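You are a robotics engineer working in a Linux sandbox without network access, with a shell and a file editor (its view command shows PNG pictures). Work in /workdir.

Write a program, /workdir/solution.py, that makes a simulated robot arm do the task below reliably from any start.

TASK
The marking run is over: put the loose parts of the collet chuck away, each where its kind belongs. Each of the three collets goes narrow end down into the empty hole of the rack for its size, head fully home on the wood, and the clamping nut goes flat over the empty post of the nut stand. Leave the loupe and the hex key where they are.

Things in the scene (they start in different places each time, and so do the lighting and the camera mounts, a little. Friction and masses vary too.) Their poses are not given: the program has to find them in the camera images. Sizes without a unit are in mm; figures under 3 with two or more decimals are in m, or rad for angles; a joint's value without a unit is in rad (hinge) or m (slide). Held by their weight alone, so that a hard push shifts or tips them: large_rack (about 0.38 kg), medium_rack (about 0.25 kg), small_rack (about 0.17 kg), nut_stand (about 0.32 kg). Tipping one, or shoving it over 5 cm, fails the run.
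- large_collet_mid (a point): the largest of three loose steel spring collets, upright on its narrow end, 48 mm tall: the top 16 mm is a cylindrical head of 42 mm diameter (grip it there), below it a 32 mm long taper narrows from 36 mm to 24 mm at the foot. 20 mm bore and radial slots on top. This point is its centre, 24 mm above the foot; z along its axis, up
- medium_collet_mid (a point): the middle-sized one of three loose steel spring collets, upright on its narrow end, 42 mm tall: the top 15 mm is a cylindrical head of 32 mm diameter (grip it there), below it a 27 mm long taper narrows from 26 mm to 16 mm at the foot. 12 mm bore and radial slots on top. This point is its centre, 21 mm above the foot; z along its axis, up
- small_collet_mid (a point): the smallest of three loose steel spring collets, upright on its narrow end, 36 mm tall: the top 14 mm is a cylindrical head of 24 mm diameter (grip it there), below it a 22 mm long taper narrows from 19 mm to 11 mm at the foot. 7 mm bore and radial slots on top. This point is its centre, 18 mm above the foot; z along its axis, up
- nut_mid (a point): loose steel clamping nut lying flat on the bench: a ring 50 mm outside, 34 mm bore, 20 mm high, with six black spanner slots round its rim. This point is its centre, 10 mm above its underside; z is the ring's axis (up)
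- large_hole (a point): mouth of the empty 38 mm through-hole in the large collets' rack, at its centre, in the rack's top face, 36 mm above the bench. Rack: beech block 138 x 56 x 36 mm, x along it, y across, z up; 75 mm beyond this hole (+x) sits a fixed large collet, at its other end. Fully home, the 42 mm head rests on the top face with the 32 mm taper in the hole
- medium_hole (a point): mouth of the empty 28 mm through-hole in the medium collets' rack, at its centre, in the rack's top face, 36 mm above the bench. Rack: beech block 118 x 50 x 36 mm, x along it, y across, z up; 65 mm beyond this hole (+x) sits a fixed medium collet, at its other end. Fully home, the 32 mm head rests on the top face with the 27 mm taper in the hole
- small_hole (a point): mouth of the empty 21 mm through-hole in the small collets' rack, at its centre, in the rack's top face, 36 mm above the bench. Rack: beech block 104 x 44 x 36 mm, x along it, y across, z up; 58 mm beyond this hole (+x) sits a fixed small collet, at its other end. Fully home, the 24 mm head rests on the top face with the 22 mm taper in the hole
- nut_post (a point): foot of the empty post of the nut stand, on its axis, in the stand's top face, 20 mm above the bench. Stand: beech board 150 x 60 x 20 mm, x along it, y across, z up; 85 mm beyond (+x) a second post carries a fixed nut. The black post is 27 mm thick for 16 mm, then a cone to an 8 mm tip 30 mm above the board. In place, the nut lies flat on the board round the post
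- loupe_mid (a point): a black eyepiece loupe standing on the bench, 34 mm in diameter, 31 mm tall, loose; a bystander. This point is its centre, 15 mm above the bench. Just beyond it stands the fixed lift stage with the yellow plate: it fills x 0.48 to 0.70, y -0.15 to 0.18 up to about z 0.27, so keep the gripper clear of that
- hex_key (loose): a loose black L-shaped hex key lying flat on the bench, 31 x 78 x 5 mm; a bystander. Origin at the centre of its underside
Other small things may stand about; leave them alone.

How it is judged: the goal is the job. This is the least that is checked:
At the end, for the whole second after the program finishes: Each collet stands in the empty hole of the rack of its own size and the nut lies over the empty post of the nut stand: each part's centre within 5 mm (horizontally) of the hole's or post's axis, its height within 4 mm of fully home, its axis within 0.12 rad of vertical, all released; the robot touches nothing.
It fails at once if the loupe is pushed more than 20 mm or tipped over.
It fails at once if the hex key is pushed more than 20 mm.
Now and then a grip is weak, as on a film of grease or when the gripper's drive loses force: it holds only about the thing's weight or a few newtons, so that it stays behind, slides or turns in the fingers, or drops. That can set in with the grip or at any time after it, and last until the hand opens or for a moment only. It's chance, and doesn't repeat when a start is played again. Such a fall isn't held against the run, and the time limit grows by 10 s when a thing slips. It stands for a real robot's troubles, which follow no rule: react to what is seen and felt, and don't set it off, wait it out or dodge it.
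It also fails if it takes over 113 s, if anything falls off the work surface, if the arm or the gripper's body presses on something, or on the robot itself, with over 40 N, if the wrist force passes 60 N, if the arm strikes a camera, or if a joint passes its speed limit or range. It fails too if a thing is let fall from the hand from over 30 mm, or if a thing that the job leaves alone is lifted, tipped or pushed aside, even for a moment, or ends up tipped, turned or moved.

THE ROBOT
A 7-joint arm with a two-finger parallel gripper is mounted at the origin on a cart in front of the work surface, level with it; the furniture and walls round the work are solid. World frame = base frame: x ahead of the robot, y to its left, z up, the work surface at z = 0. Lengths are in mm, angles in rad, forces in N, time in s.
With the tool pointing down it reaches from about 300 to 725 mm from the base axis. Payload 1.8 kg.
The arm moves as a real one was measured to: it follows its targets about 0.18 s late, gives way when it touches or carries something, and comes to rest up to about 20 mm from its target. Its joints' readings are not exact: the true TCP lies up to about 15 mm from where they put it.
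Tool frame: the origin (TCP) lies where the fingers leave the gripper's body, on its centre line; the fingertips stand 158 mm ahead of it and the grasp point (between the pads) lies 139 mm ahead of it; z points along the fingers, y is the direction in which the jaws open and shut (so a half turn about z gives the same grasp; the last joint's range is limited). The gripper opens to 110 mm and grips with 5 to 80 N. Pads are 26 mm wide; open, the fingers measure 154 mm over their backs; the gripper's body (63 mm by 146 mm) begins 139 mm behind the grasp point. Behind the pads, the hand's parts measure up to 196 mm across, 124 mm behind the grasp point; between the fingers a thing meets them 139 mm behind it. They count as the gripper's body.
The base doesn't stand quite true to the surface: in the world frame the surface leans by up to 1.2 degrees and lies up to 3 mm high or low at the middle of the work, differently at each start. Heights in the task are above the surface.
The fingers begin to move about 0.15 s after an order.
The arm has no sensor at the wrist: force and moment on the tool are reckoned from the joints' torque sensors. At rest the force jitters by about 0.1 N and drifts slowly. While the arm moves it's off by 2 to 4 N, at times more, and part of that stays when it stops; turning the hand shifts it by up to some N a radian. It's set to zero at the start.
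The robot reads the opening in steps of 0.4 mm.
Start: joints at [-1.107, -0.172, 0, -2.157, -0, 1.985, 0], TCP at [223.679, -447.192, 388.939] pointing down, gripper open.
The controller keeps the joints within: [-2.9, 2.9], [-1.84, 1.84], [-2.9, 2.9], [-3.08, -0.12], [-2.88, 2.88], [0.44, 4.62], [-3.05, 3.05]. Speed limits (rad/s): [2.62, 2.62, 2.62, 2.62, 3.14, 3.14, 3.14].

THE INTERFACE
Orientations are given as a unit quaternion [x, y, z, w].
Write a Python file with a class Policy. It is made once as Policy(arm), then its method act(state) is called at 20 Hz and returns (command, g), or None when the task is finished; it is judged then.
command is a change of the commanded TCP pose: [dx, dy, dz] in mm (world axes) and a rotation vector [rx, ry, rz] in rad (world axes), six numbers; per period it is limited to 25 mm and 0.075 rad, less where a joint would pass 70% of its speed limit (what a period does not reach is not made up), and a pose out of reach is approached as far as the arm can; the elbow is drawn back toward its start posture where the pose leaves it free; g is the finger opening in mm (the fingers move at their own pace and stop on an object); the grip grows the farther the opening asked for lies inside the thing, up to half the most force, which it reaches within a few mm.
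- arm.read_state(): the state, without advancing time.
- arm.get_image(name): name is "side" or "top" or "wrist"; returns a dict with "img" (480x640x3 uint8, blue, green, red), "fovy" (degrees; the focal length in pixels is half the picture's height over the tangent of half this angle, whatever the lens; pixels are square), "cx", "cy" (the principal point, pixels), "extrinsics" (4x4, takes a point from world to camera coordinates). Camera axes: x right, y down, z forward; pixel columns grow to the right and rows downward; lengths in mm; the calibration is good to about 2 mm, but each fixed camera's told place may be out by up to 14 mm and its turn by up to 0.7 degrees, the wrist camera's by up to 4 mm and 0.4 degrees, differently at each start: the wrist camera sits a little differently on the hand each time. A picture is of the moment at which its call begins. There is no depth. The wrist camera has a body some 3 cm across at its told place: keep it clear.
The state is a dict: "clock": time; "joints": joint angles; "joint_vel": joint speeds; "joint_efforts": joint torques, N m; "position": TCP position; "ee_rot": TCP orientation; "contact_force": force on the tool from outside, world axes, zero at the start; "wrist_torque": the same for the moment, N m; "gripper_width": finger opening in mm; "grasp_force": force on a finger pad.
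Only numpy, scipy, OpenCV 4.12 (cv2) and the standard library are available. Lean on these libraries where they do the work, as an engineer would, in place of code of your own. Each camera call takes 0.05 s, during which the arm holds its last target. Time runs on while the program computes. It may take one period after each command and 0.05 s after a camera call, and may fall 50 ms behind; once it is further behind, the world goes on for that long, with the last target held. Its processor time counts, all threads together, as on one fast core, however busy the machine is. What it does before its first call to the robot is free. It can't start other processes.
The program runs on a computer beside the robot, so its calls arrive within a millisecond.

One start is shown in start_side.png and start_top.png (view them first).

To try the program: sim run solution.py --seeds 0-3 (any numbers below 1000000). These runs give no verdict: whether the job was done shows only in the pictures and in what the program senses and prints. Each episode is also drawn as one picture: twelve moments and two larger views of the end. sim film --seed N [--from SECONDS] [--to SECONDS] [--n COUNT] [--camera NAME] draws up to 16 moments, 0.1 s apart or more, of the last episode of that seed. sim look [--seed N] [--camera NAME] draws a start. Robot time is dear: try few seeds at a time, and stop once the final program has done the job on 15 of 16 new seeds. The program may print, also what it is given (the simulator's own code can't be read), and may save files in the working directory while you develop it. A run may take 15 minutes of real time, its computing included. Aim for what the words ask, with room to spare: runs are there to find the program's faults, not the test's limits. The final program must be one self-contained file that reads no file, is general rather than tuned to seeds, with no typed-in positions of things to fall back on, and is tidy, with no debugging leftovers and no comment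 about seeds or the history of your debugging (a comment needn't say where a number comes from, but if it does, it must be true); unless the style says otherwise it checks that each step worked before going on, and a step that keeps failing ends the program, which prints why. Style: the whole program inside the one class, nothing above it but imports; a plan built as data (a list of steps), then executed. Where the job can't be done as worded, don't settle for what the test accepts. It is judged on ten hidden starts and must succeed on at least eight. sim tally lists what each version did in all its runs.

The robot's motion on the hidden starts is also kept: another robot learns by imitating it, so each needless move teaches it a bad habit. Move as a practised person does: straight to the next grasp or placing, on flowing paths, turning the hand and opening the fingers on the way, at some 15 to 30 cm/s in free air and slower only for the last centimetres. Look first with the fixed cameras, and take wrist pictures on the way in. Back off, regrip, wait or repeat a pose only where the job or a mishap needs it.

View /workdir/start_side.png

View /workdir/start_top.png

```bash
cd /workdir; ls -la; sim --help; sim run --help; sim look --help; sim film --help; nproc; python3 -V; python3 -c "import cv2,scipy,numpy;print(cv2.__version__,scipy.__version__,numpy.__version__)"
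```

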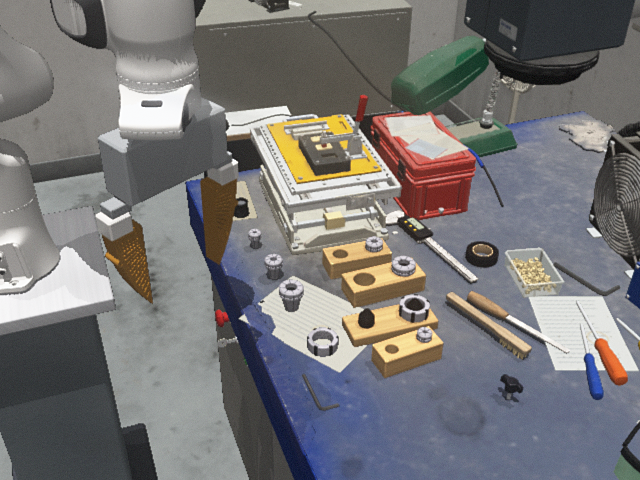

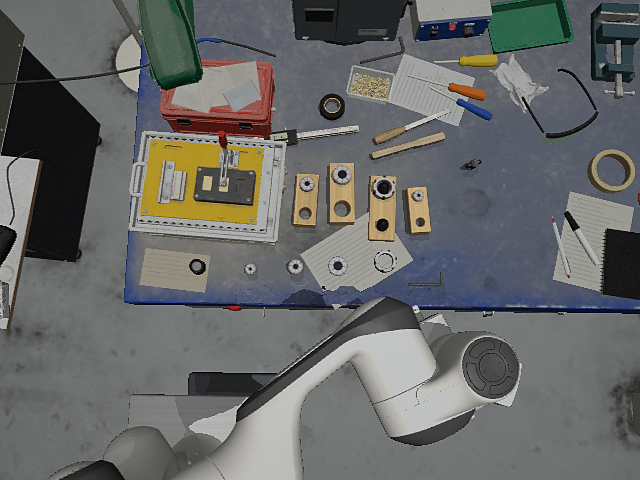

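```text
total 1004
drwxr-xr-x  3 agent agent   4096 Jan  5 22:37 .
drwxr-xr-x 23 root  root    4096 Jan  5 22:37 ..
drwxr-xr-x  2 agent agent   4096 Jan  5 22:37 pics
-rw-r--r--  1 agent agent 554576 Jan  1  1970 start_side.png
-rw-r--r--  1 agent agent 457413 Jan  1  1970 start_top.png
usage: sim [-h] {run,look,film,tally} ...

positional arguments:
  {run,look,film,tally}

options:
  -h, --help            show this help message and exit
usage: sim run [-h] [--seeds SEEDS] [--film] program

positional arguments:
  program

options:
  -h, --help     show this help message and exit
  --seeds SEEDS
  --film
usage: sim look [-h] [--seed SEED] [--camera CAMERA]

options:
  -h, --help       show this help message and exit
  --seed SEED
  --camera CAMERA
usage: sim film [-h] [--seed SEED] [--from START] [--to STOP] [--n N]
                [--camera CAMERA]

options:
  -h, --help       show this help message and exit
  --seed SEED
  --from START
  --to STOP
  --n N
  --camera CAMERA
4
Python 3.13.15
4.12.0 1.16.1 2.3.5
```

```bash
cd /workdir; mkdir -p d; cat > grab.py <<'E'
import numpy as np, pickle, os, glob
class Policy:
    def __init__(s,arm):
        s.arm=arm
    def act(s,st):
        d={n:s.arm.get_image(n) for n in ['top','side','wrist']}
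        d['st']=st
        k=len(glob.glob('/workdir/d/s*.pkl'))
        import hashlib
        h=hashlib.md5(d['top']['extrinsics'].tobytes() if hasattr(d['top']['extrinsics'],'tobytes') else b'').hexdigest()[:6]
        pickle.dump(d,open(f'/workdir/d/s_{h}.pkl','wb'))
        np.set_printoptions(precision=3,suppress=True)
        print(h,st)
        for n in ['top','side','wrist']:
            print(n,{k:v for k,v in d[n].items() if k not in('img','extrinsics')}); print(np.linalg.inv(d[n]['extrinsics']))
        return None
E
time sim run grab.py --seeds 0-1; sim look --seed 0 --camera wrist; ls pics d
```

```text
seed 0: ran (1.45 s)
  peaks (forces smoothed over 0.04 s; joint_speed as a share of its limit): {'wrist_N': 0.08, 'joint_speed': 0.0}
  printed:
    36ffc8 {'clock': 0.0, 'joints': array([-1.107, -0.161,  0.   , -2.156,  0.   ,  1.985,  0.   ]), 'joint_vel': array([-0.002, -0.001, -0.001, -0.001,  0.001,  0.003,  0.001]), 'joint_efforts': array([ -0.14 , -28.558,  -0.325,  26.049,   0.745,   2.877,  -0.032]), 'position': array([ 224.032, -447.884,  383.938]), 'ee_rot': array([ 0.851, -0.526, -0.004, -0.003]), 'contact_force': array([0., 0., 0.]), 'wrist_torque': array([-0.004, -0.003, -0.007]), 'grasp_force': 0.0, 'gripper_width': 110.376}
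    top {'fovy': 43.34887335923043, 'cx': 308.38540652658503, 'cy': 237.4962995734873}
    [[  -0.003   -0.986    0.166  289.306]
     [  -1.       0.005    0.009 -225.531]
     [  -0.009   -0.166   -0.986 1356.239]
     [   0.       0.       0.       1.   ]]
    side {'fovy': 35.92965677624854, 'cx': 307.32924210623236, 'cy': 250.7451206694716}
    [[    0.935    -0.23      0.27    127.916]
     [   -0.354    -0.539     0.765 -1238.803]
     [   -0.03     -0.81     -0.585   820.004]
     [    0.        0.        0.        1.   ]]
    wrist {'fovy': 69.12093790859755, 'cx': 317.62598269977093, 'cy': 245.5710721540777}
    [[  -0.894   -0.437   -0.097  251.554]
     [  -0.447    0.874    0.192 -509.228]
     [   0.001    0.215   -0.977  446.965]
     [   0.       0.       0.       1.   ]]
seed 1: ran (1.45 s)
  peaks (forces smoothed over 0.04 s; joint_speed as a share of its limit): {'wrist_N': 0.05, 'joint_speed': 0.0}
  printed:
    024674 {'clock': 0.0, 'joints': array([-1.107, -0.161,  0.   , -2.156,  0.   ,  1.985, -0.   ]), 'joint_vel': array([-0.002, -0.   ,  0.002,  0.001,  0.001,  0.001,  0.001]), 'joint_efforts': array([  0.412, -28.645,   0.318,  26.044,   0.793,   2.871,  -0.033]), 'position': array([ 224.028, -447.885,  383.941]), 'ee_rot': array([ 0.851, -0.526, -0.004, -0.003]), 'contact_force': array([0., 0., 0.]), 'wrist_torque': array([ 0.007, -0.015,  0.004]), 'grasp_force': 0.0, 'gripper_width': 110.376}
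    top {'fovy': 43.34887335923043, 'cx': 308.38540652658503, 'cy': 237.4962995734873}
    [[  -0.019   -0.992    0.126  300.975]
     [  -1.       0.019   -0.003 -216.634]
     [   0.      -0.126   -0.992 1345.773]
     [   0.       0.       0.       1.   ]]
    side {'fovy': 35.92965677624854, 'cx': 307.32924210623236, 'cy': 250.7451206694716}
    [[    0.94     -0.233     0.25    159.621]
     [   -0.341    -0.583     0.738 -1224.515]
     [   -0.027    -0.778    -0.627   859.162]
     [    0.        0.        0.        1.   ]]
    wrist {'fovy': 69.12093790859755, 'cx': 317.62598269977093, 'cy': 245.5710721540777}
    [[  -0.894   -0.437   -0.097  251.549]
     [  -0.447    0.874    0.192 -509.228]
     [   0.001    0.215   -0.977  446.97 ]
     [   0.       0.       0.       1.   ]]
2 run
picture: /workdir/pics/look_1.png
d:
s_024674.pkl
s_36ffc8.pkl

pics:
look_1.png

real	0m10.537s
user	0m0.039s
sys	0m0.004s
```

```bash
cd /workdir; sim run grab.py --seeds 2-17 | grep -E "^seed|clock" | cut -c1-30 | paste - - ; cat > m.py <<'E'
import pickle,glob,cv2,numpy as np
def rect(c,z,x0=300,x1=750,y0=-650,y1=150,s=1.0):
    f=240/np.tan(np.radians(c['fovy'])/2);K=np.array([[f,0,c['cx']],[0,f,c['cy']],[0,0,1]]);E=np.array(c['extrinsics'])
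    A=np.array([[0,-1/s,x1],[-1/s,0,y1],[0,0,z],[0,0,1]])
    return cv2.warpPerspective(c['img'],K@E[:3]@A,(int((y1-y0)*s),int((x1-x0)*s)),flags=cv2.INTER_CUBIC|cv2.WARP_INVERSE_MAP)
if __name__=='__main__':
    D=[pickle.load(open(f,'rb')) for f in sorted(glob.glob('d/s_*.pkl'))]
    ims=[rect(d['top'],20,s=0.8) for d in D]
    cv2.imwrite('pics/m.png',np.vstack([np.hstack(ims[i:i+3]) for i in range(0,18,3)]))
    ims=[d['side']['img'][150:450,150:550] for d in D]
    cv2.imwrite('pics/m2.png',np.vstack([np.hstack(ims[i:i+4]) for i in range(0,16,4)]))
E
python3 m.py
```

View /workdir/pics/look_1.png

View /workdir/pics/m.png

View /workdir/pics/m2.png

```text
seed 2: ran (1.45 s)	    b0f4e8 {'clock': 0.0, 'joi
seed 3: ran (1.45 s)	    a7ffdc {'clock': 0.0, 'joi
seed 4: ran (1.45 s)	    2fdd98 {'clock': 0.0, 'joi
seed 5: ran (1.45 s)	    3538ac {'clock': 0.0, 'joi
seed 6: ran (1.45 s)	    84a2f0 {'clock': 0.0, 'joi
seed 7: ran (1.45 s)	    9f5544 {'clock': 0.0, 'joi
seed 8: ran (1.45 s)	    46d753 {'clock': 0.0, 'joi
seed 9: ran (1.45 s)	    752991 {'clock': 0.0, 'joi
seed 10: ran (1.45 s)	    be4cfc {'clock': 0.0, 'joi
seed 11: ran (1.45 s)	    f26c62 {'clock': 0.0, 'joi
seed 12: ran (1.45 s)	    86e274 {'clock': 0.0, 'joi
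seed 13: ran (1.45 s)	    3aa67f {'clock': 0.0, 'joi
seed 14: ran (1.45 s)	    9db802 {'clock': 0.0, 'joi
seed 15: ran (1.45 s)	    4394d8 {'clock': 0.0, 'joi
seed 16: ran (1.45 s)	    2c486a {'clock': 0.0, 'joi
seed 17: ran (1.45 s)	    7c1eff {'clock': 0.0, 'joi
```

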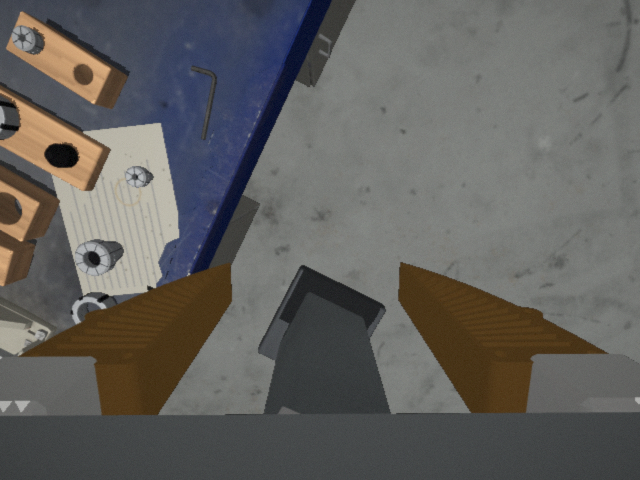

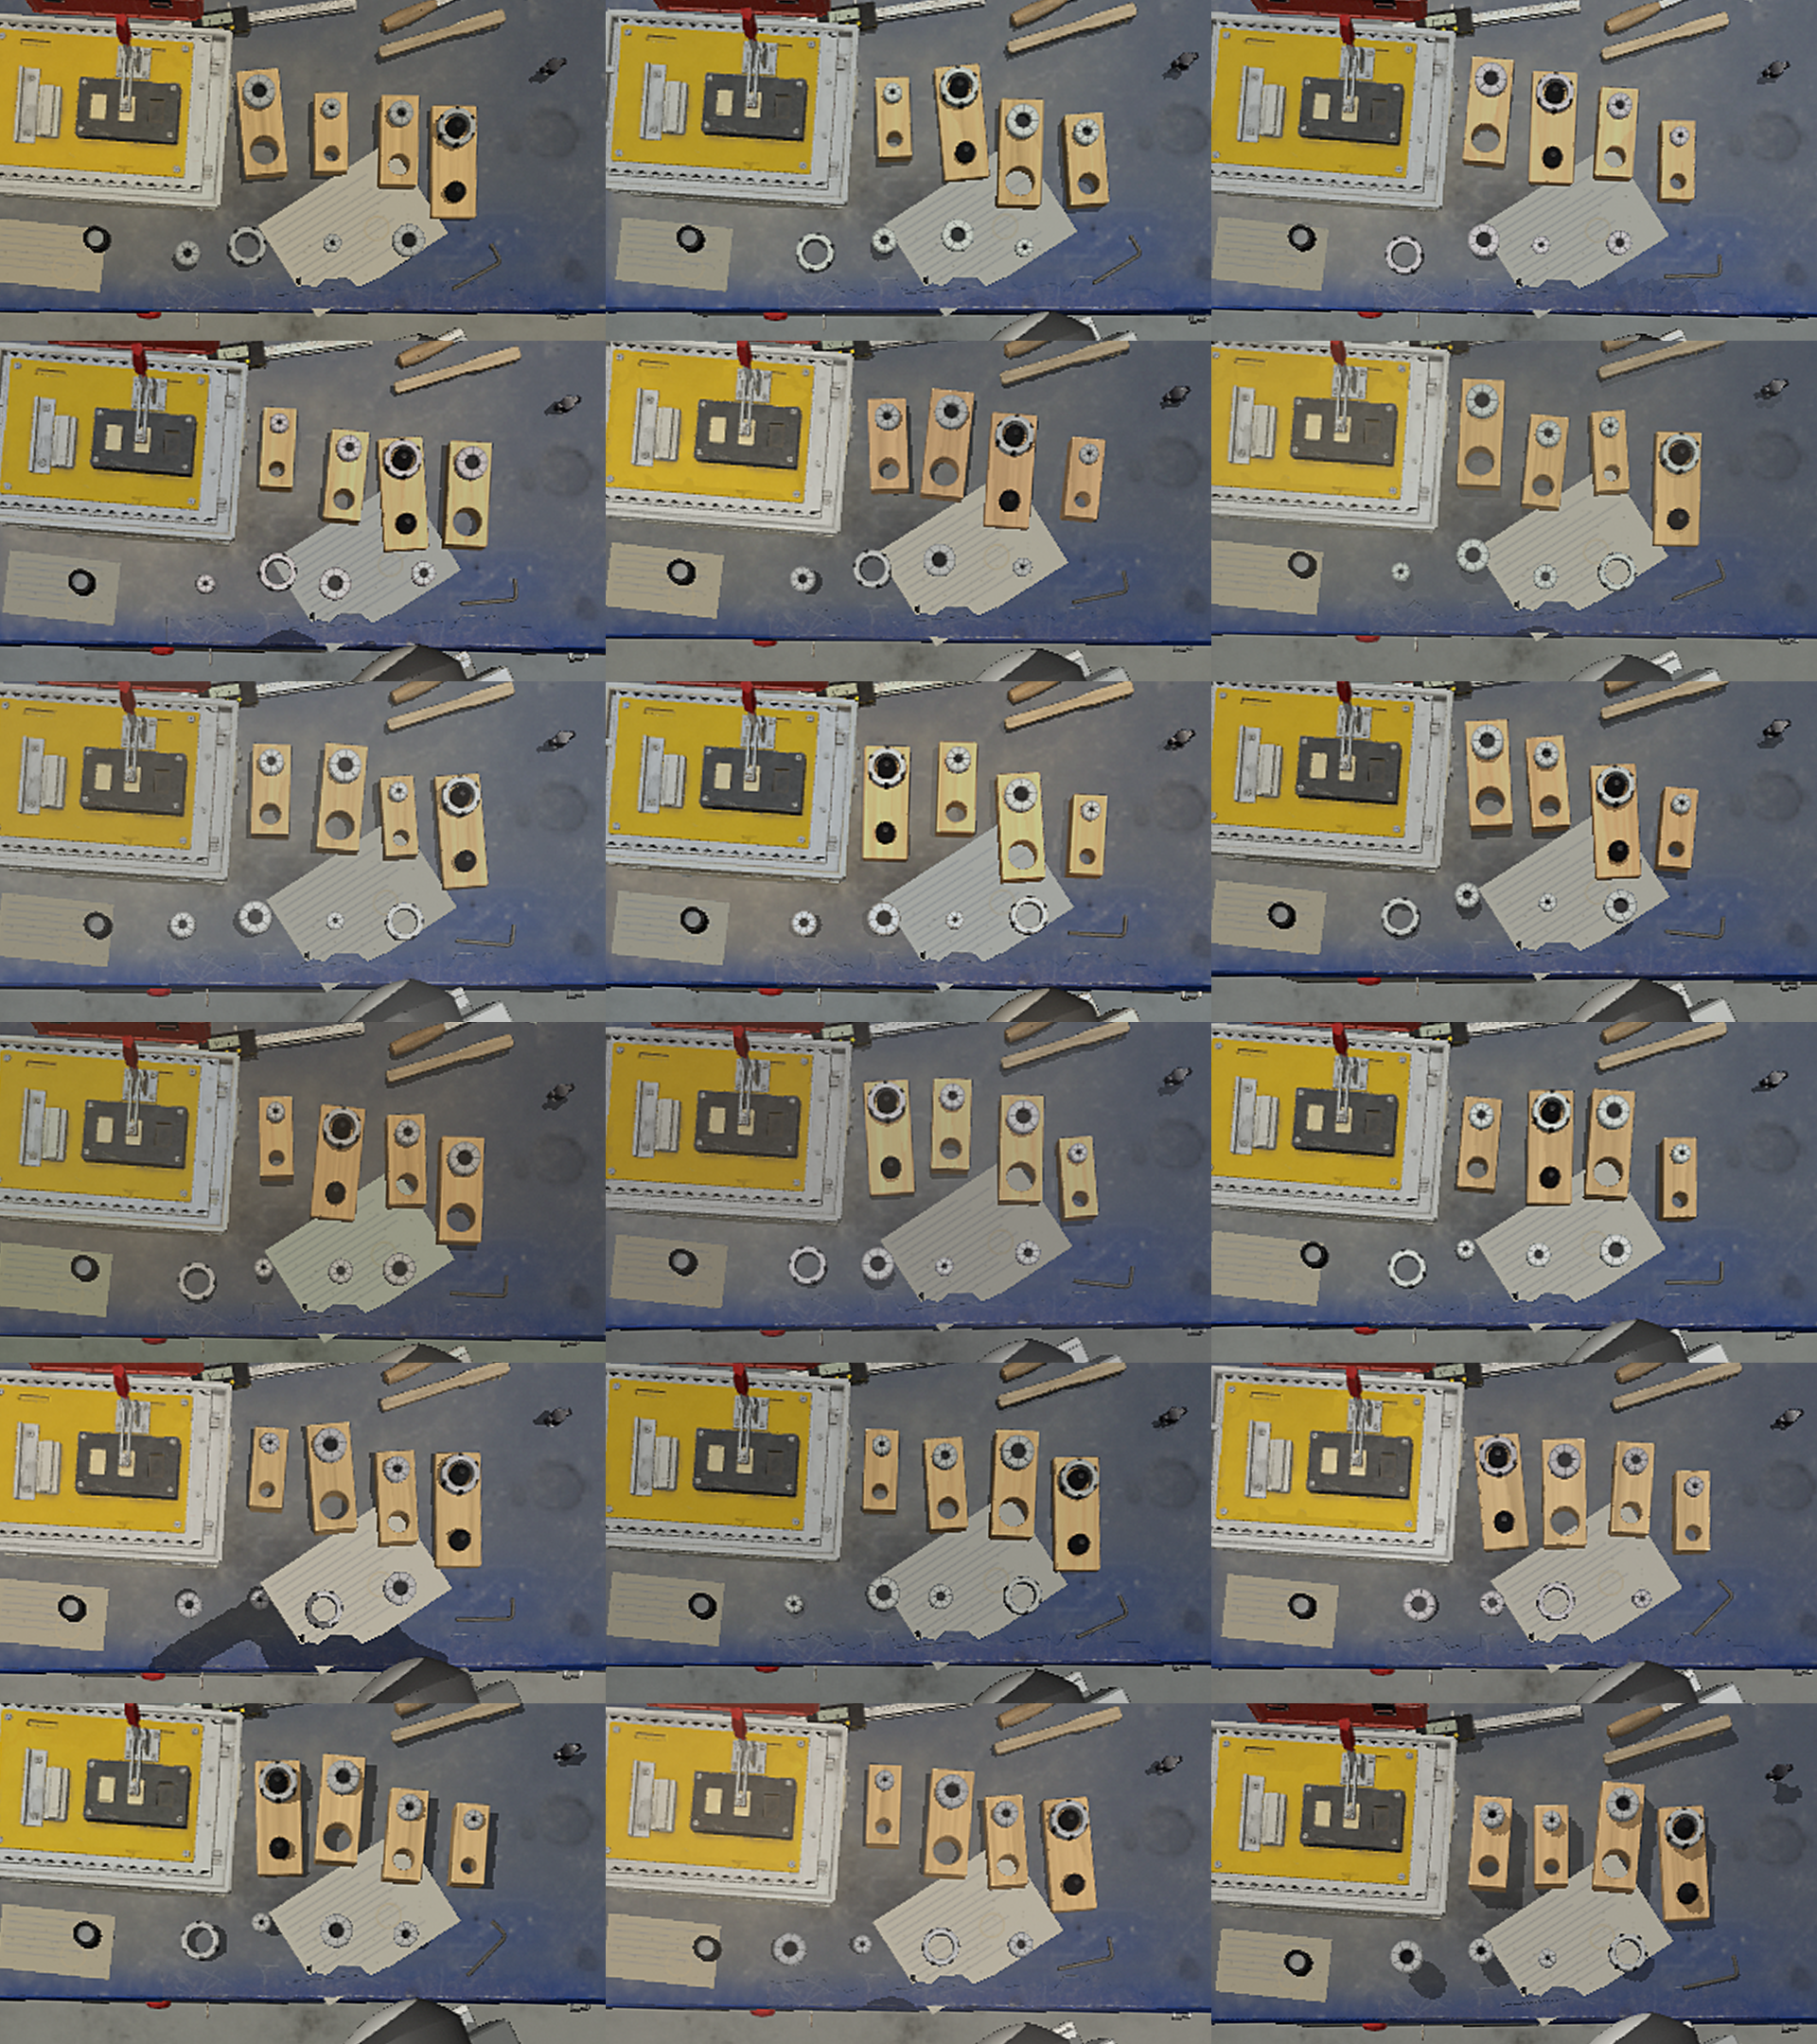

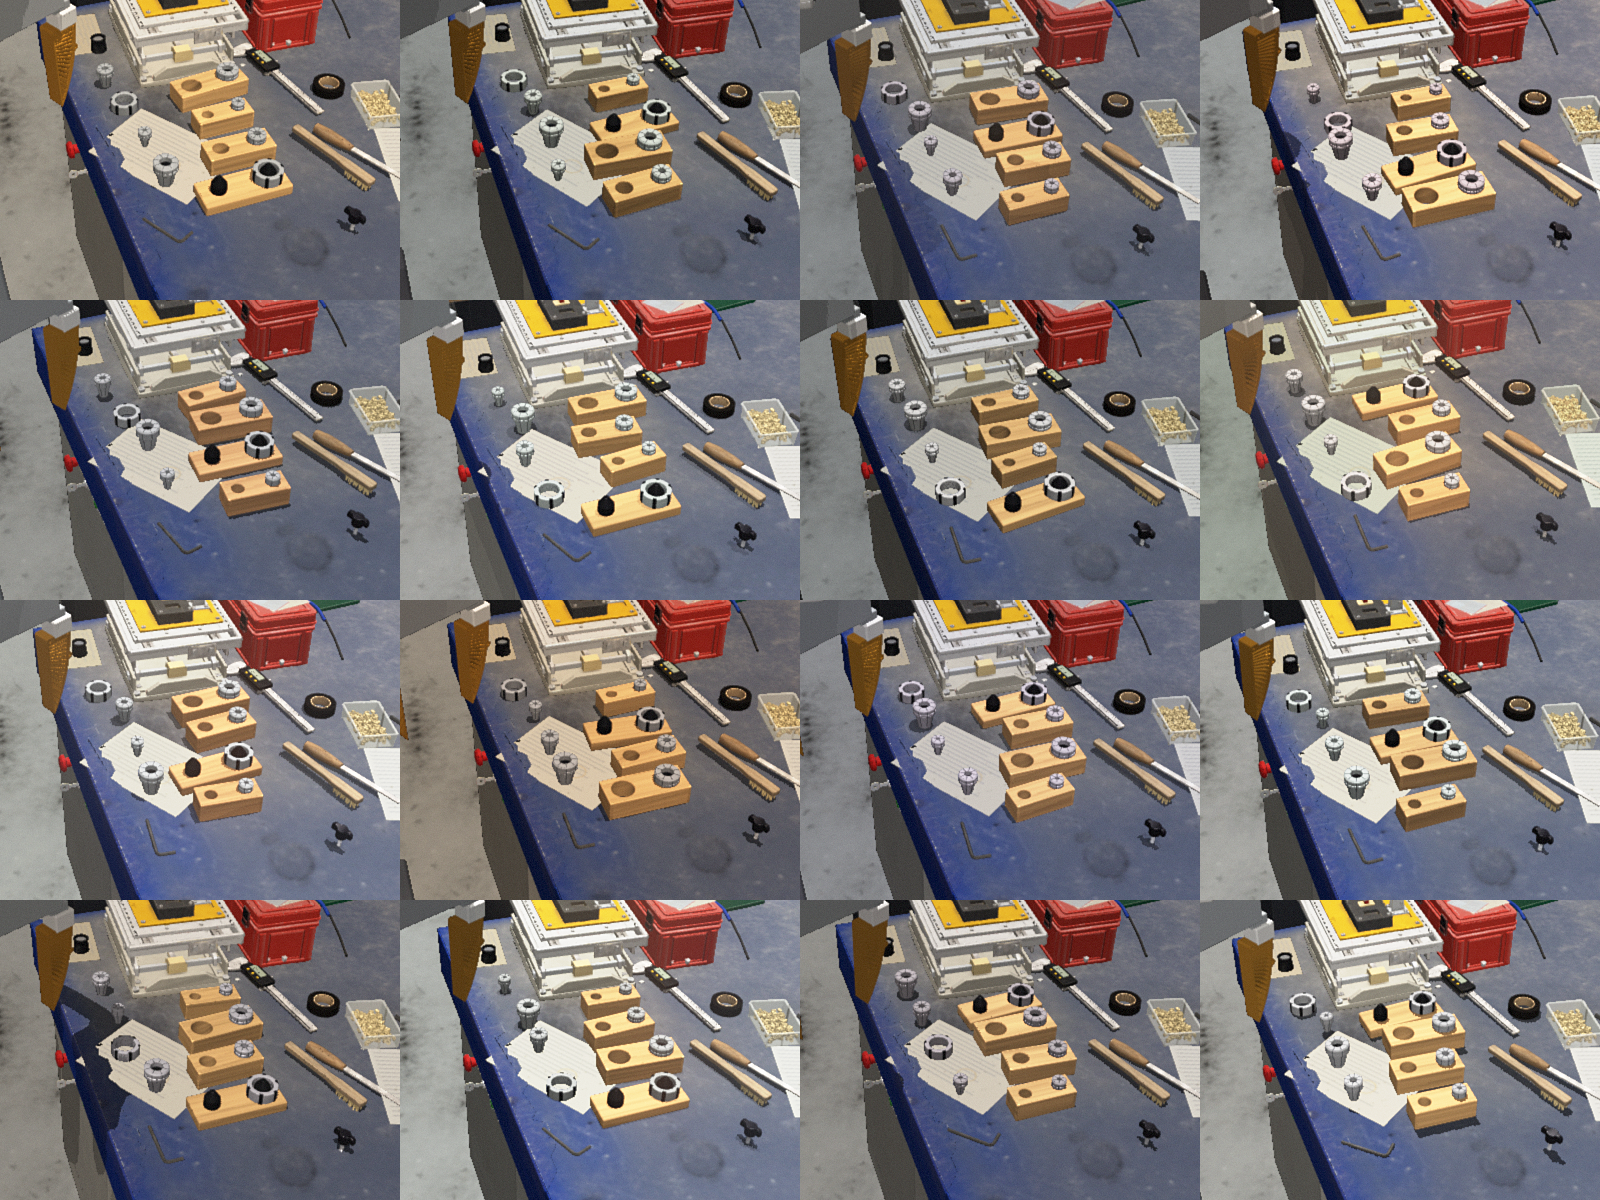

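```bash
cd /workdir; cat > c.py <<'E'
import pickle,glob,cv2,numpy as np,time
from m import rect
fs=sorted(glob.glob('d/s_*.pkl'))
D=[pickle.load(open(f,'rb')) for f in fs]
print(list(enumerate(fs)))
ims=[rect(D[i]['top'],30,370,680,-480,-60,2) for i in (5,9,12,16)]
cv2.imwrite('pics/m.png',np.vstack([np.hstack(ims[:2]),np.hstack(ims[2:])]))
for i in range(18):
    im=rect(D[i]['top'],30,480,660,-480,-170,.5); h=cv2.cvtColor(im,cv2.COLOR_BGR2HSV).reshape(-1,3)
    m=(h[:,0]<35)&(h[:,1]>70)&(h[:,2]>100); print(i,np.percentile(h[m],[5,50,95],axis=0).T.tolist())
ims=[cv2.resize(D[i]['wrist']['img'][240:340,190:450],None,fx=3,fy=3,interpolation=cv2.INTER_CUBIC) for i in range(6)]
cv2.imwrite('pics/m2.png',np.vstack([np.hstack(ims[i:i+2]) for i in (0,2,4)]))
E
python3 c.py
```

View /workdir/pics/m.png

View /workdir/pics/m2.png

```text
[(0, 'd/s_024674.pkl'), (1, 'd/s_2c486a.pkl'), (2, 'd/s_2fdd98.pkl'), (3, 'd/s_3538ac.pkl'), (4, 'd/s_36ffc8.pkl'), (5, 'd/s_3aa67f.pkl'), (6, 'd/s_4394d8.pkl'), (7, 'd/s_46d753.pkl'), (8, 'd/s_752991.pkl'), (9, 'd/s_7c1eff.pkl'), (10, 'd/s_84a2f0.pkl'), (11, 'd/s_86e274.pkl'), (12, 'd/s_9db802.pkl'), (13, 'd/s_9f5544.pkl'), (14, 'd/s_a7ffdc.pkl'), (15, 'd/s_b0f4e8.pkl'), (16, 'd/s_be4cfc.pkl'), (17, 'd/s_f26c62.pkl')]
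0 [[18.0, 19.0, 19.0], [103.0, 115.0, 128.0], [125.0, 192.0, 211.0]]
1 [[18.0, 20.0, 22.0], [92.0, 105.0, 120.0], [132.0, 196.0, 211.0]]
2 [[17.0, 21.0, 25.0], [79.0, 93.0, 112.0], [140.0, 196.0, 214.0]]
3 [[18.0, 21.0, 26.0], [81.0, 96.0, 115.0], [138.0, 192.0, 209.0]]
4 [[16.0, 17.0, 17.0], [97.0, 103.0, 117.0], [110.0, 185.0, 205.0]]
5 [[18.0, 19.0, 19.0], [96.0, 103.0, 112.0], [118.0, 189.0, 207.0]]
6 [[18.0, 19.0, 22.0], [81.0, 93.0, 104.0], [131.75, 193.0, 208.0]]
7 [[16.0, 24.0, 29.0], [76.0, 91.0, 121.0], [133.0, 197.0, 215.0]]
8 [[16.0, 18.0, 22.0], [88.0, 104.0, 124.0], [133.0, 197.0, 212.0]]
9 [[17.0, 18.0, 19.0], [104.0, 117.5, 127.0], [121.55000000000001, 179.0, 193.0]]
10 [[16.0, 21.0, 25.0], [75.0, 85.0, 104.0], [130.0, 175.0, 189.0]]
11 [[17.0, 18.0, 19.0], [94.0, 100.0, 112.0], [140.0, 188.0, 206.0]]
12 [[17.0, 18.0, 19.0], [100.0, 105.0, 121.0], [112.0, 191.0, 207.0]]
13 [[17.0, 18.0, 20.0], [98.0, 109.0, 122.0], [134.0, 184.0, 199.0]]
14 [[17.0, 18.0, 19.0], [90.0, 96.0, 109.0], [128.0, 195.0, 215.0]]
15 [[17.0, 18.0, 19.0], [99.0, 107.0, 125.0], [119.0, 196.0, 217.0]]
16 [[16.0, 18.0, 18.0], [96.0, 107.0, 122.0], [115.0, 199.0, 215.0]]
17 [[16.0, 17.0, 18.0], [94.0, 106.0, 121.0], [122.0, 192.0, 211.0]]
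```

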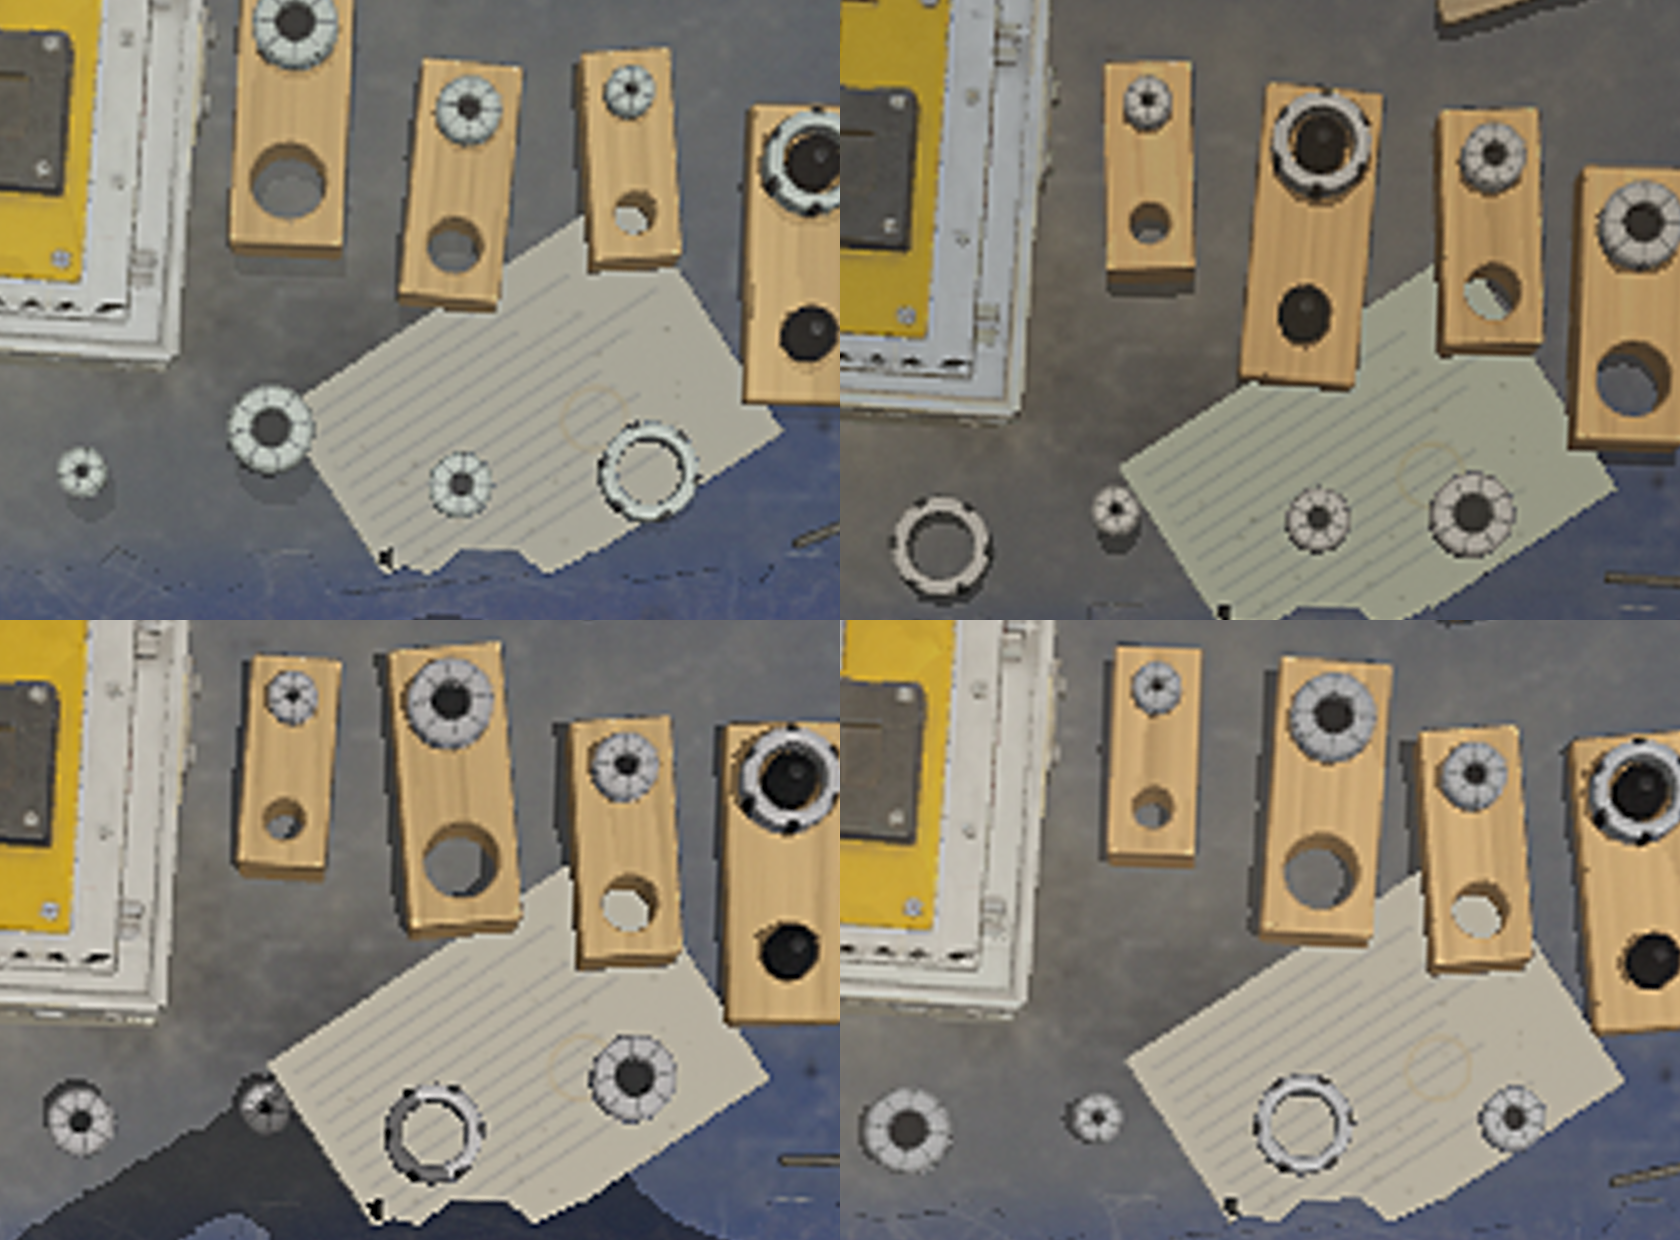

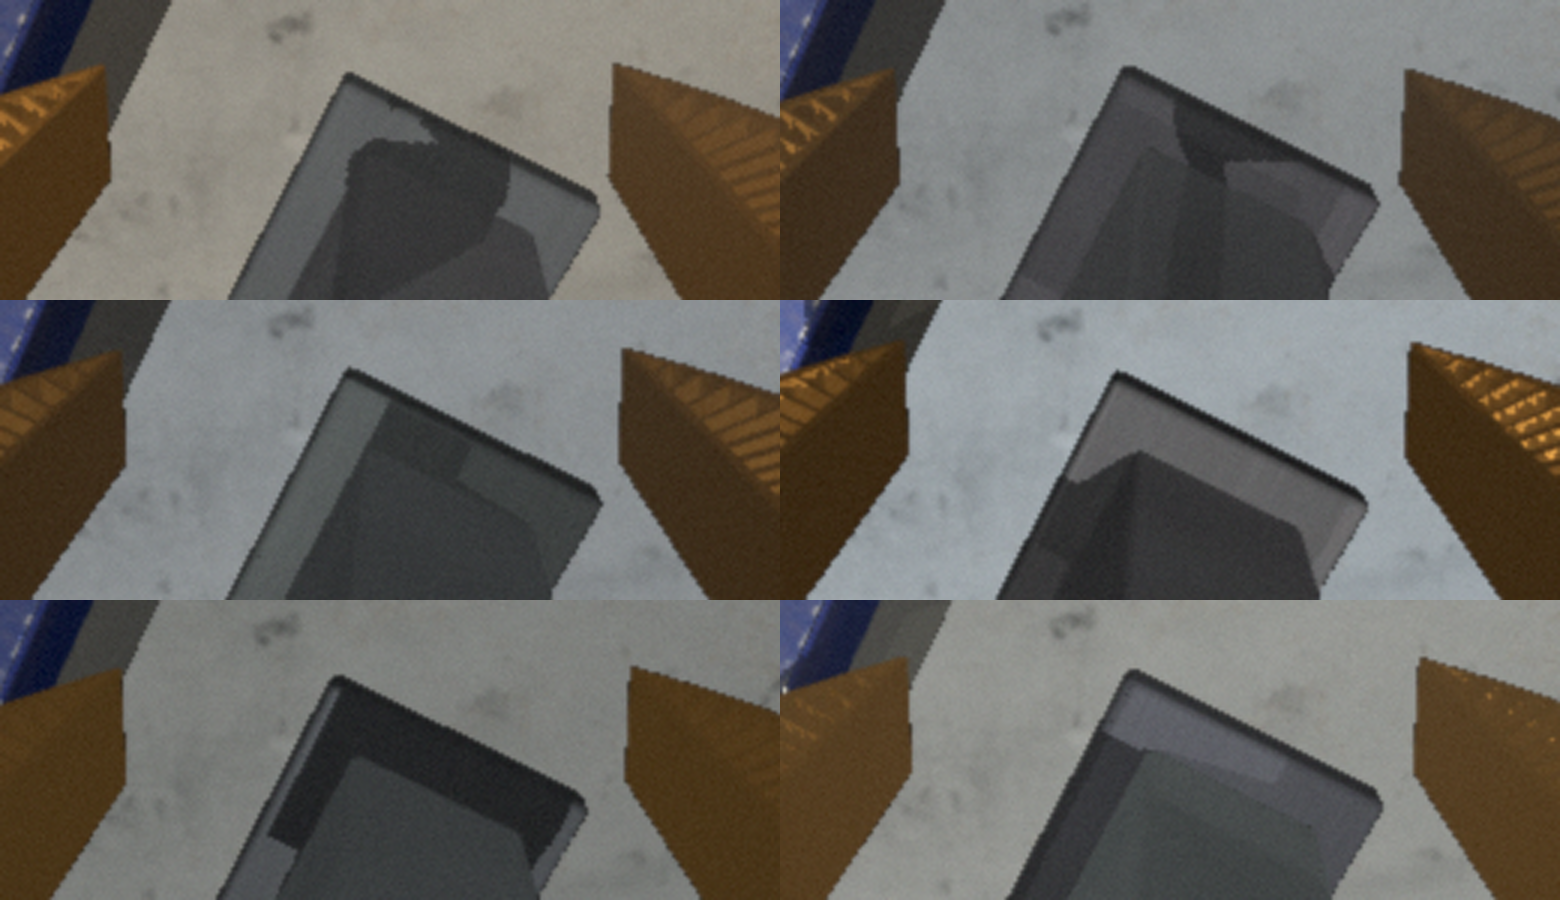

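```bash
cd /workdir; cat > coarse.py <<'E'
import cv2,numpy as np
from scipy.spatial.transform import Rotation
class Coarse:
    KINDS = {
        'large': dict(radius=21, bore=10, height=48, head=16, foot=12, neck=18, seat=19, block=(138, 56, 36), pitch=75),
        'medium': dict(radius=16, bore=6, height=42, head=15, foot=8, neck=13, seat=14, block=(118, 50, 36), pitch=65),
        'small': dict(radius=12, bore=3.5, height=36, head=14, foot=5.5, neck=9.5, seat=10.5, block=(104, 44, 36), pitch=58),
        'nut': dict(radius=25, bore=17, height=20, head=20, foot=25, neck=25, seat=13.5, block=(150, 60, 20), pitch=85)}
    @staticmethod
    def proj(c):
        f=240/np.tan(np.radians(c['fovy'])/2)
        return np.array([[f,0,c['cx']],[0,f,c['cy']],[0,0,1]])@np.array(c['extrinsics'])[:3]
    @staticmethod
    def rectify(img,P,corner,size,step):
        A=np.array([[step,0,corner[0]],[0,step,corner[1]],[0,0,corner[2]],[0,0,1]])
        return cv2.warpPerspective(img,P@A,(int(size[0]/step),int(size[1]/step)),flags=cv2.INTER_LINEAR|cv2.WARP_INVERSE_MAP,borderMode=cv2.BORDER_REPLICATE)
    def ring_map(self,img,name,step):
        k=self.KINDS[name]
        g=np.log(cv2.cvtColor(img,cv2.COLOR_BGR2GRAY).astype(np.float32)+20)
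        gx,gy=cv2.Scharr(g,-1,1,0)/32,cv2.Scharr(g,-1,0,1)/32
        e=gx*gx+gy*gy+0.04**2
        c2,s2=(gx*gx-gy*gy)/e,2*gx*gy/e
        n=int(k['radius']/step)+3
        y,x=np.mgrid[-n:n+1,-n:n+1]*step
        r,a=np.hypot(x,y),np.arctan2(y,x)
        def circle(R):
            w=np.exp(-.5*((r-R)/step)**2);w/=w.sum()
            return cv2.filter2D(c2,-1,w*np.cos(2*a))+cv2.filter2D(s2,-1,w*np.sin(2*a))
        outer=circle(k['radius'])
        if name=='nut':
            return np.minimum(outer,circle(k['bore']))
        m=(r<k['radius']-1.5)/np.maximum(r,k['bore']);m/=m.sum()
        t=np.clip((r-k['bore'])/(2*step)+.5,0,1);t-=(t*m).sum();t/=np.sqrt((t*t*m).sum())
        var=cv2.filter2D(g*g,-1,m)-cv2.filter2D(g,-1,m)**2
        ncc=cv2.filter2D(g,-1,t*m)/np.sqrt(np.maximum(var,0)+.05**2)
        return np.maximum(ncc,0)*np.maximum(outer,0)
    def rack(self,img,name,step):
        k=self.KINDS[name];L,W,H=k['block']
        f=img.astype(np.float32)
        s=(f[...,2]-f[...,0])/(f[...,2]+1)
        wood=np.clip((s-.2)/.1,0,1)*(s<.62)*np.clip(f[...,2]/170,0,1)**2
        n=int((L/2+16)/step)
        y,x=np.mgrid[-n:n+1,-n:n+1]*step
        best=(-1,)
        for yaw in np.arange(-.42,.43,.06):
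            u,v=x*np.cos(yaw)+y*np.sin(yaw),y*np.cos(yaw)-x*np.sin(yaw)
            d=np.maximum(abs(u)-L/2,abs(v)-W/2)
            pos=(d<0)&(np.hypot(u+k['pitch']/2,v)>k['seat'])&(np.hypot(u-k['pitch']/2,v)>k['radius'])
            neg=(d<7)&~pos
            sc=cv2.filter2D(wood,-1,pos/pos.sum()-neg/neg.sum())
            _,v,_,at=cv2.minMaxLoc(sc)
            best=max(best,(v,at,yaw))
        return best
    def survey(self,c):
        P=self.proj(c);lo=np.array([320,-620]);size=(430,680)
        racks={};parts={}
        for n,k in self.KINDS.items():
            v,at,yaw=self.rack(self.rectify(c['img'],P,[*lo,k['block'][2]],size,2.5),n,2.5)
            racks[n]=(lo+np.array(at)*2.5,yaw,v)
        for n,k in self.KINDS.items():
            sc=self.ring_map(self.rectify(c['img'],P,[*lo,k['height']],size,1.25),n,1.25)
            for m,(p,yaw,_) in racks.items():
                cv2.fillConvexPoly(sc,cv2.boxPoints((tuple((p-lo)/1.25),tuple(np.array(self.KINDS[m]['block'][:2])/1.25),np.degrees(yaw))).astype(np.int32),0)
            _,v,_,at=cv2.minMaxLoc(sc);cv2.circle(sc,at,12,0,-1);_,v2,_,at2=cv2.minMaxLoc(sc)
            parts[n]=(lo+np.array(at)*1.25,v,v2,lo+np.array(at2)*1.25)
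        return racks,parts
if __name__=='__main__':
    import glob,pickle,time
    cv2.setNumThreads(1)
    for f in sorted(glob.glob('d/s_*.pkl')):
        d=pickle.load(open(f,'rb'));t=time.time();r,p=Coarse().survey(d['top'])
        print('%.2f'%(time.time()-t),' '.join('(%d %d %.2f|%.2f)'%(*a,b,c) for a,b,c in r.values()),'   ',' '.join('(%d %d %.2f/%.2f)'%(*a,b,c) for a,b,c,_ in p.values()))
E
python3 coarse.py
cat > c.py <<'E'
import pickle,glob,cv2,numpy as np
from scipy.spatial.transform import Rotation as R
np.set_printoptions(precision=4,suppress=True)
for f in sorted(glob.glob('d/s_*.pkl'))[:3]:
    d=pickle.load(open(f,'rb'));T=np.eye(4);T[:3,:3]=R.from_quat(d['st']['ee_rot']).as_matrix();T[:3,3]=d['st']['position']
    print(np.linalg.inv(d['wrist']['extrinsics']@T))
E
python3 c.py
```

```text
0.56 (587 -195 0.12|0.82) (562 -375 0.00|0.84) (572 -285 0.00|0.80) (537 -450 0.00|0.83)     (431 -386 0.44/0.20) (415 -98 0.68/0.22) (428 -287 0.35/0.15) (423 -175 0.50/0.24)
0.52 (547 -395 -0.06|0.82) (537 -482 0.06|0.84) (592 -230 0.06|0.86) (590 -320 0.12|0.83)     (435 -313 0.30/0.14) (431 -217 0.52/0.20) (422 -401 0.24/0.17) (416 -127 0.55/0.34)
0.52 (602 -215 -0.12|0.84) (572 -382 -0.06|0.85) (537 -462 0.00|0.87) (585 -300 -0.06|0.82)     (431 -210 0.51/0.11) (428 -386 0.28/0.23) (426 -285 0.28/0.13) (411 -105 0.51/0.27)
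0.45 (545 -465 -0.06|0.83) (570 -305 -0.12|0.84) (605 -217 -0.06|0.86) (550 -382 0.06|0.85)     (427 -291 0.36/0.21) (440 -405 0.24/0.16) (427 -122 0.52/0.15) (442 -215 0.49/0.29)
0.55 (612 -300 -0.12|0.85) (610 -222 0.06|0.82) (567 -480 -0.12|0.77) (580 -385 -0.06|0.84)     (458 -290 0.27/0.18) (433 -111 0.68/0.17) (450 -397 0.26/0.16) (450 -202 0.48/0.27)
0.51 (625 -205 -0.06|0.82) (590 -290 -0.12|0.84) (602 -375 0.06|0.84) (557 -465 0.00|0.80)     (463 -196 0.61/0.12) (437 -291 0.23/0.21) (443 -101 0.64/0.14) (443 -383 0.43/0.28)
0.35 (595 -300 -0.06|0.83) (605 -207 0.00|0.83) (570 -375 0.06|0.87) (555 -460 0.06|0.80)     (436 -188 0.67/0.11) (426 -93 0.63/0.21) (432 -292 0.24/0.17) (438 -180 0.40/0.37)
0.35 (557 -395 0.06|0.80) (607 -312 -0.06|0.82) (545 -482 -0.06|0.80) (592 -220 0.00|0.80)     (433 -216 0.53/0.16) (428 -113 0.65/0.21) (433 -310 0.22/0.18) (440 -406 0.41/0.31)
0.36 (625 -215 0.06|0.83) (615 -292 0.06|0.85) (555 -462 -0.12|0.83) (567 -382 0.06|0.80)     (451 -387 0.36/0.17) (465 -187 0.65/0.16) (456 -292 0.27/0.20) (435 -102 0.56/0.30)
0.52 (527 -457 -0.06|0.80) (565 -385 0.00|0.83) (597 -215 0.00|0.83) (565 -295 -0.12|0.80)     (421 -375 0.38/0.16) (420 -298 0.36/0.18) (425 -197 0.65/0.15) (408 -110 0.55/0.37)
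0.53 (580 -397 0.00|0.81) (612 -305 0.00|0.81) (542 -470 0.06|0.80) (600 -222 0.06|0.79)     (428 -210 0.65/0.15) (443 -406 0.26/0.22) (427 -296 0.25/0.13) (425 -117 0.53/0.38)
0.52 (587 -375 -0.06|0.85) (587 -202 -0.06|0.83) (542 -465 0.00|0.88) (587 -297 0.00|0.84)     (443 -380 0.32/0.18) (441 -280 0.25/0.20) (448 -186 0.70/0.14) (423 -110 0.57/0.24)
0.54 (597 -287 0.06|0.80) (570 -372 0.06|0.84) (607 -205 -0.06|0.79) (557 -455 0.00|0.81)     (448 -375 0.40/0.11) (427 -101 0.59/0.15) (435 -192 0.56/0.15) (422 -276 0.38/0.26)
0.50 (587 -387 -0.06|0.85) (587 -297 0.06|0.85) (605 -212 -0.06|0.84) (552 -472 0.00|0.84)     (442 -217 0.52/0.12) (438 -291 0.39/0.22) (430 -98 0.42/0.16) (441 -398 0.43/0.33)
0.44 (575 -315 0.00|0.84) (582 -405 -0.06|0.82) (552 -482 0.00|0.85) (582 -232 0.12|0.82)     (427 -126 0.64/0.09) (431 -221 0.47/0.22) (437 -417 0.33/0.17) (433 -302 0.37/0.34)
0.36 (607 -297 -0.06|0.81) (575 -385 -0.12|0.78) (562 -467 -0.06|0.78) (600 -217 0.06|0.79)     (447 -293 0.28/0.22) (443 -383 0.26/0.18) (458 -195 0.66/0.16) (437 -112 0.53/0.34)
0.38 (590 -302 -0.06|0.84) (567 -377 0.06|0.82) (612 -217 -0.06|0.83) (552 -462 0.06|0.82)     (423 -96 0.53/0.14) (431 -396 0.43/0.23) (431 -188 0.63/0.18) (426 -291 0.31/0.29)
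0.35 (572 -385 -0.12|0.80) (565 -217 -0.06|0.83) (560 -297 0.00|0.86) (540 -472 0.06|0.75)     (412 -110 0.66/0.09) (421 -206 0.55/0.21) (412 -292 0.26/0.16) (417 -396 0.32/0.30)
[[  0.0001  -0.9787  -0.2054  66.568 ]
 [  1.      -0.0001   0.0007   2.828 ]
 [ -0.0007  -0.2054   0.9787 -63.6682]
 [  0.       0.       0.       1.    ]]
[[  0.0001  -0.9787  -0.2053  66.568 ]
 [  1.      -0.0001   0.0007   2.8343]
 [ -0.0007  -0.2053   0.9787 -63.6698]
 [  0.       0.       0.       1.    ]]
[[  0.0001  -0.9787  -0.2054  66.5672]
 [  1.      -0.0001   0.0007   2.8275]
 [ -0.0007  -0.2054   0.9787 -63.6656]
 [  0.       0.       0.       1.    ]]
```

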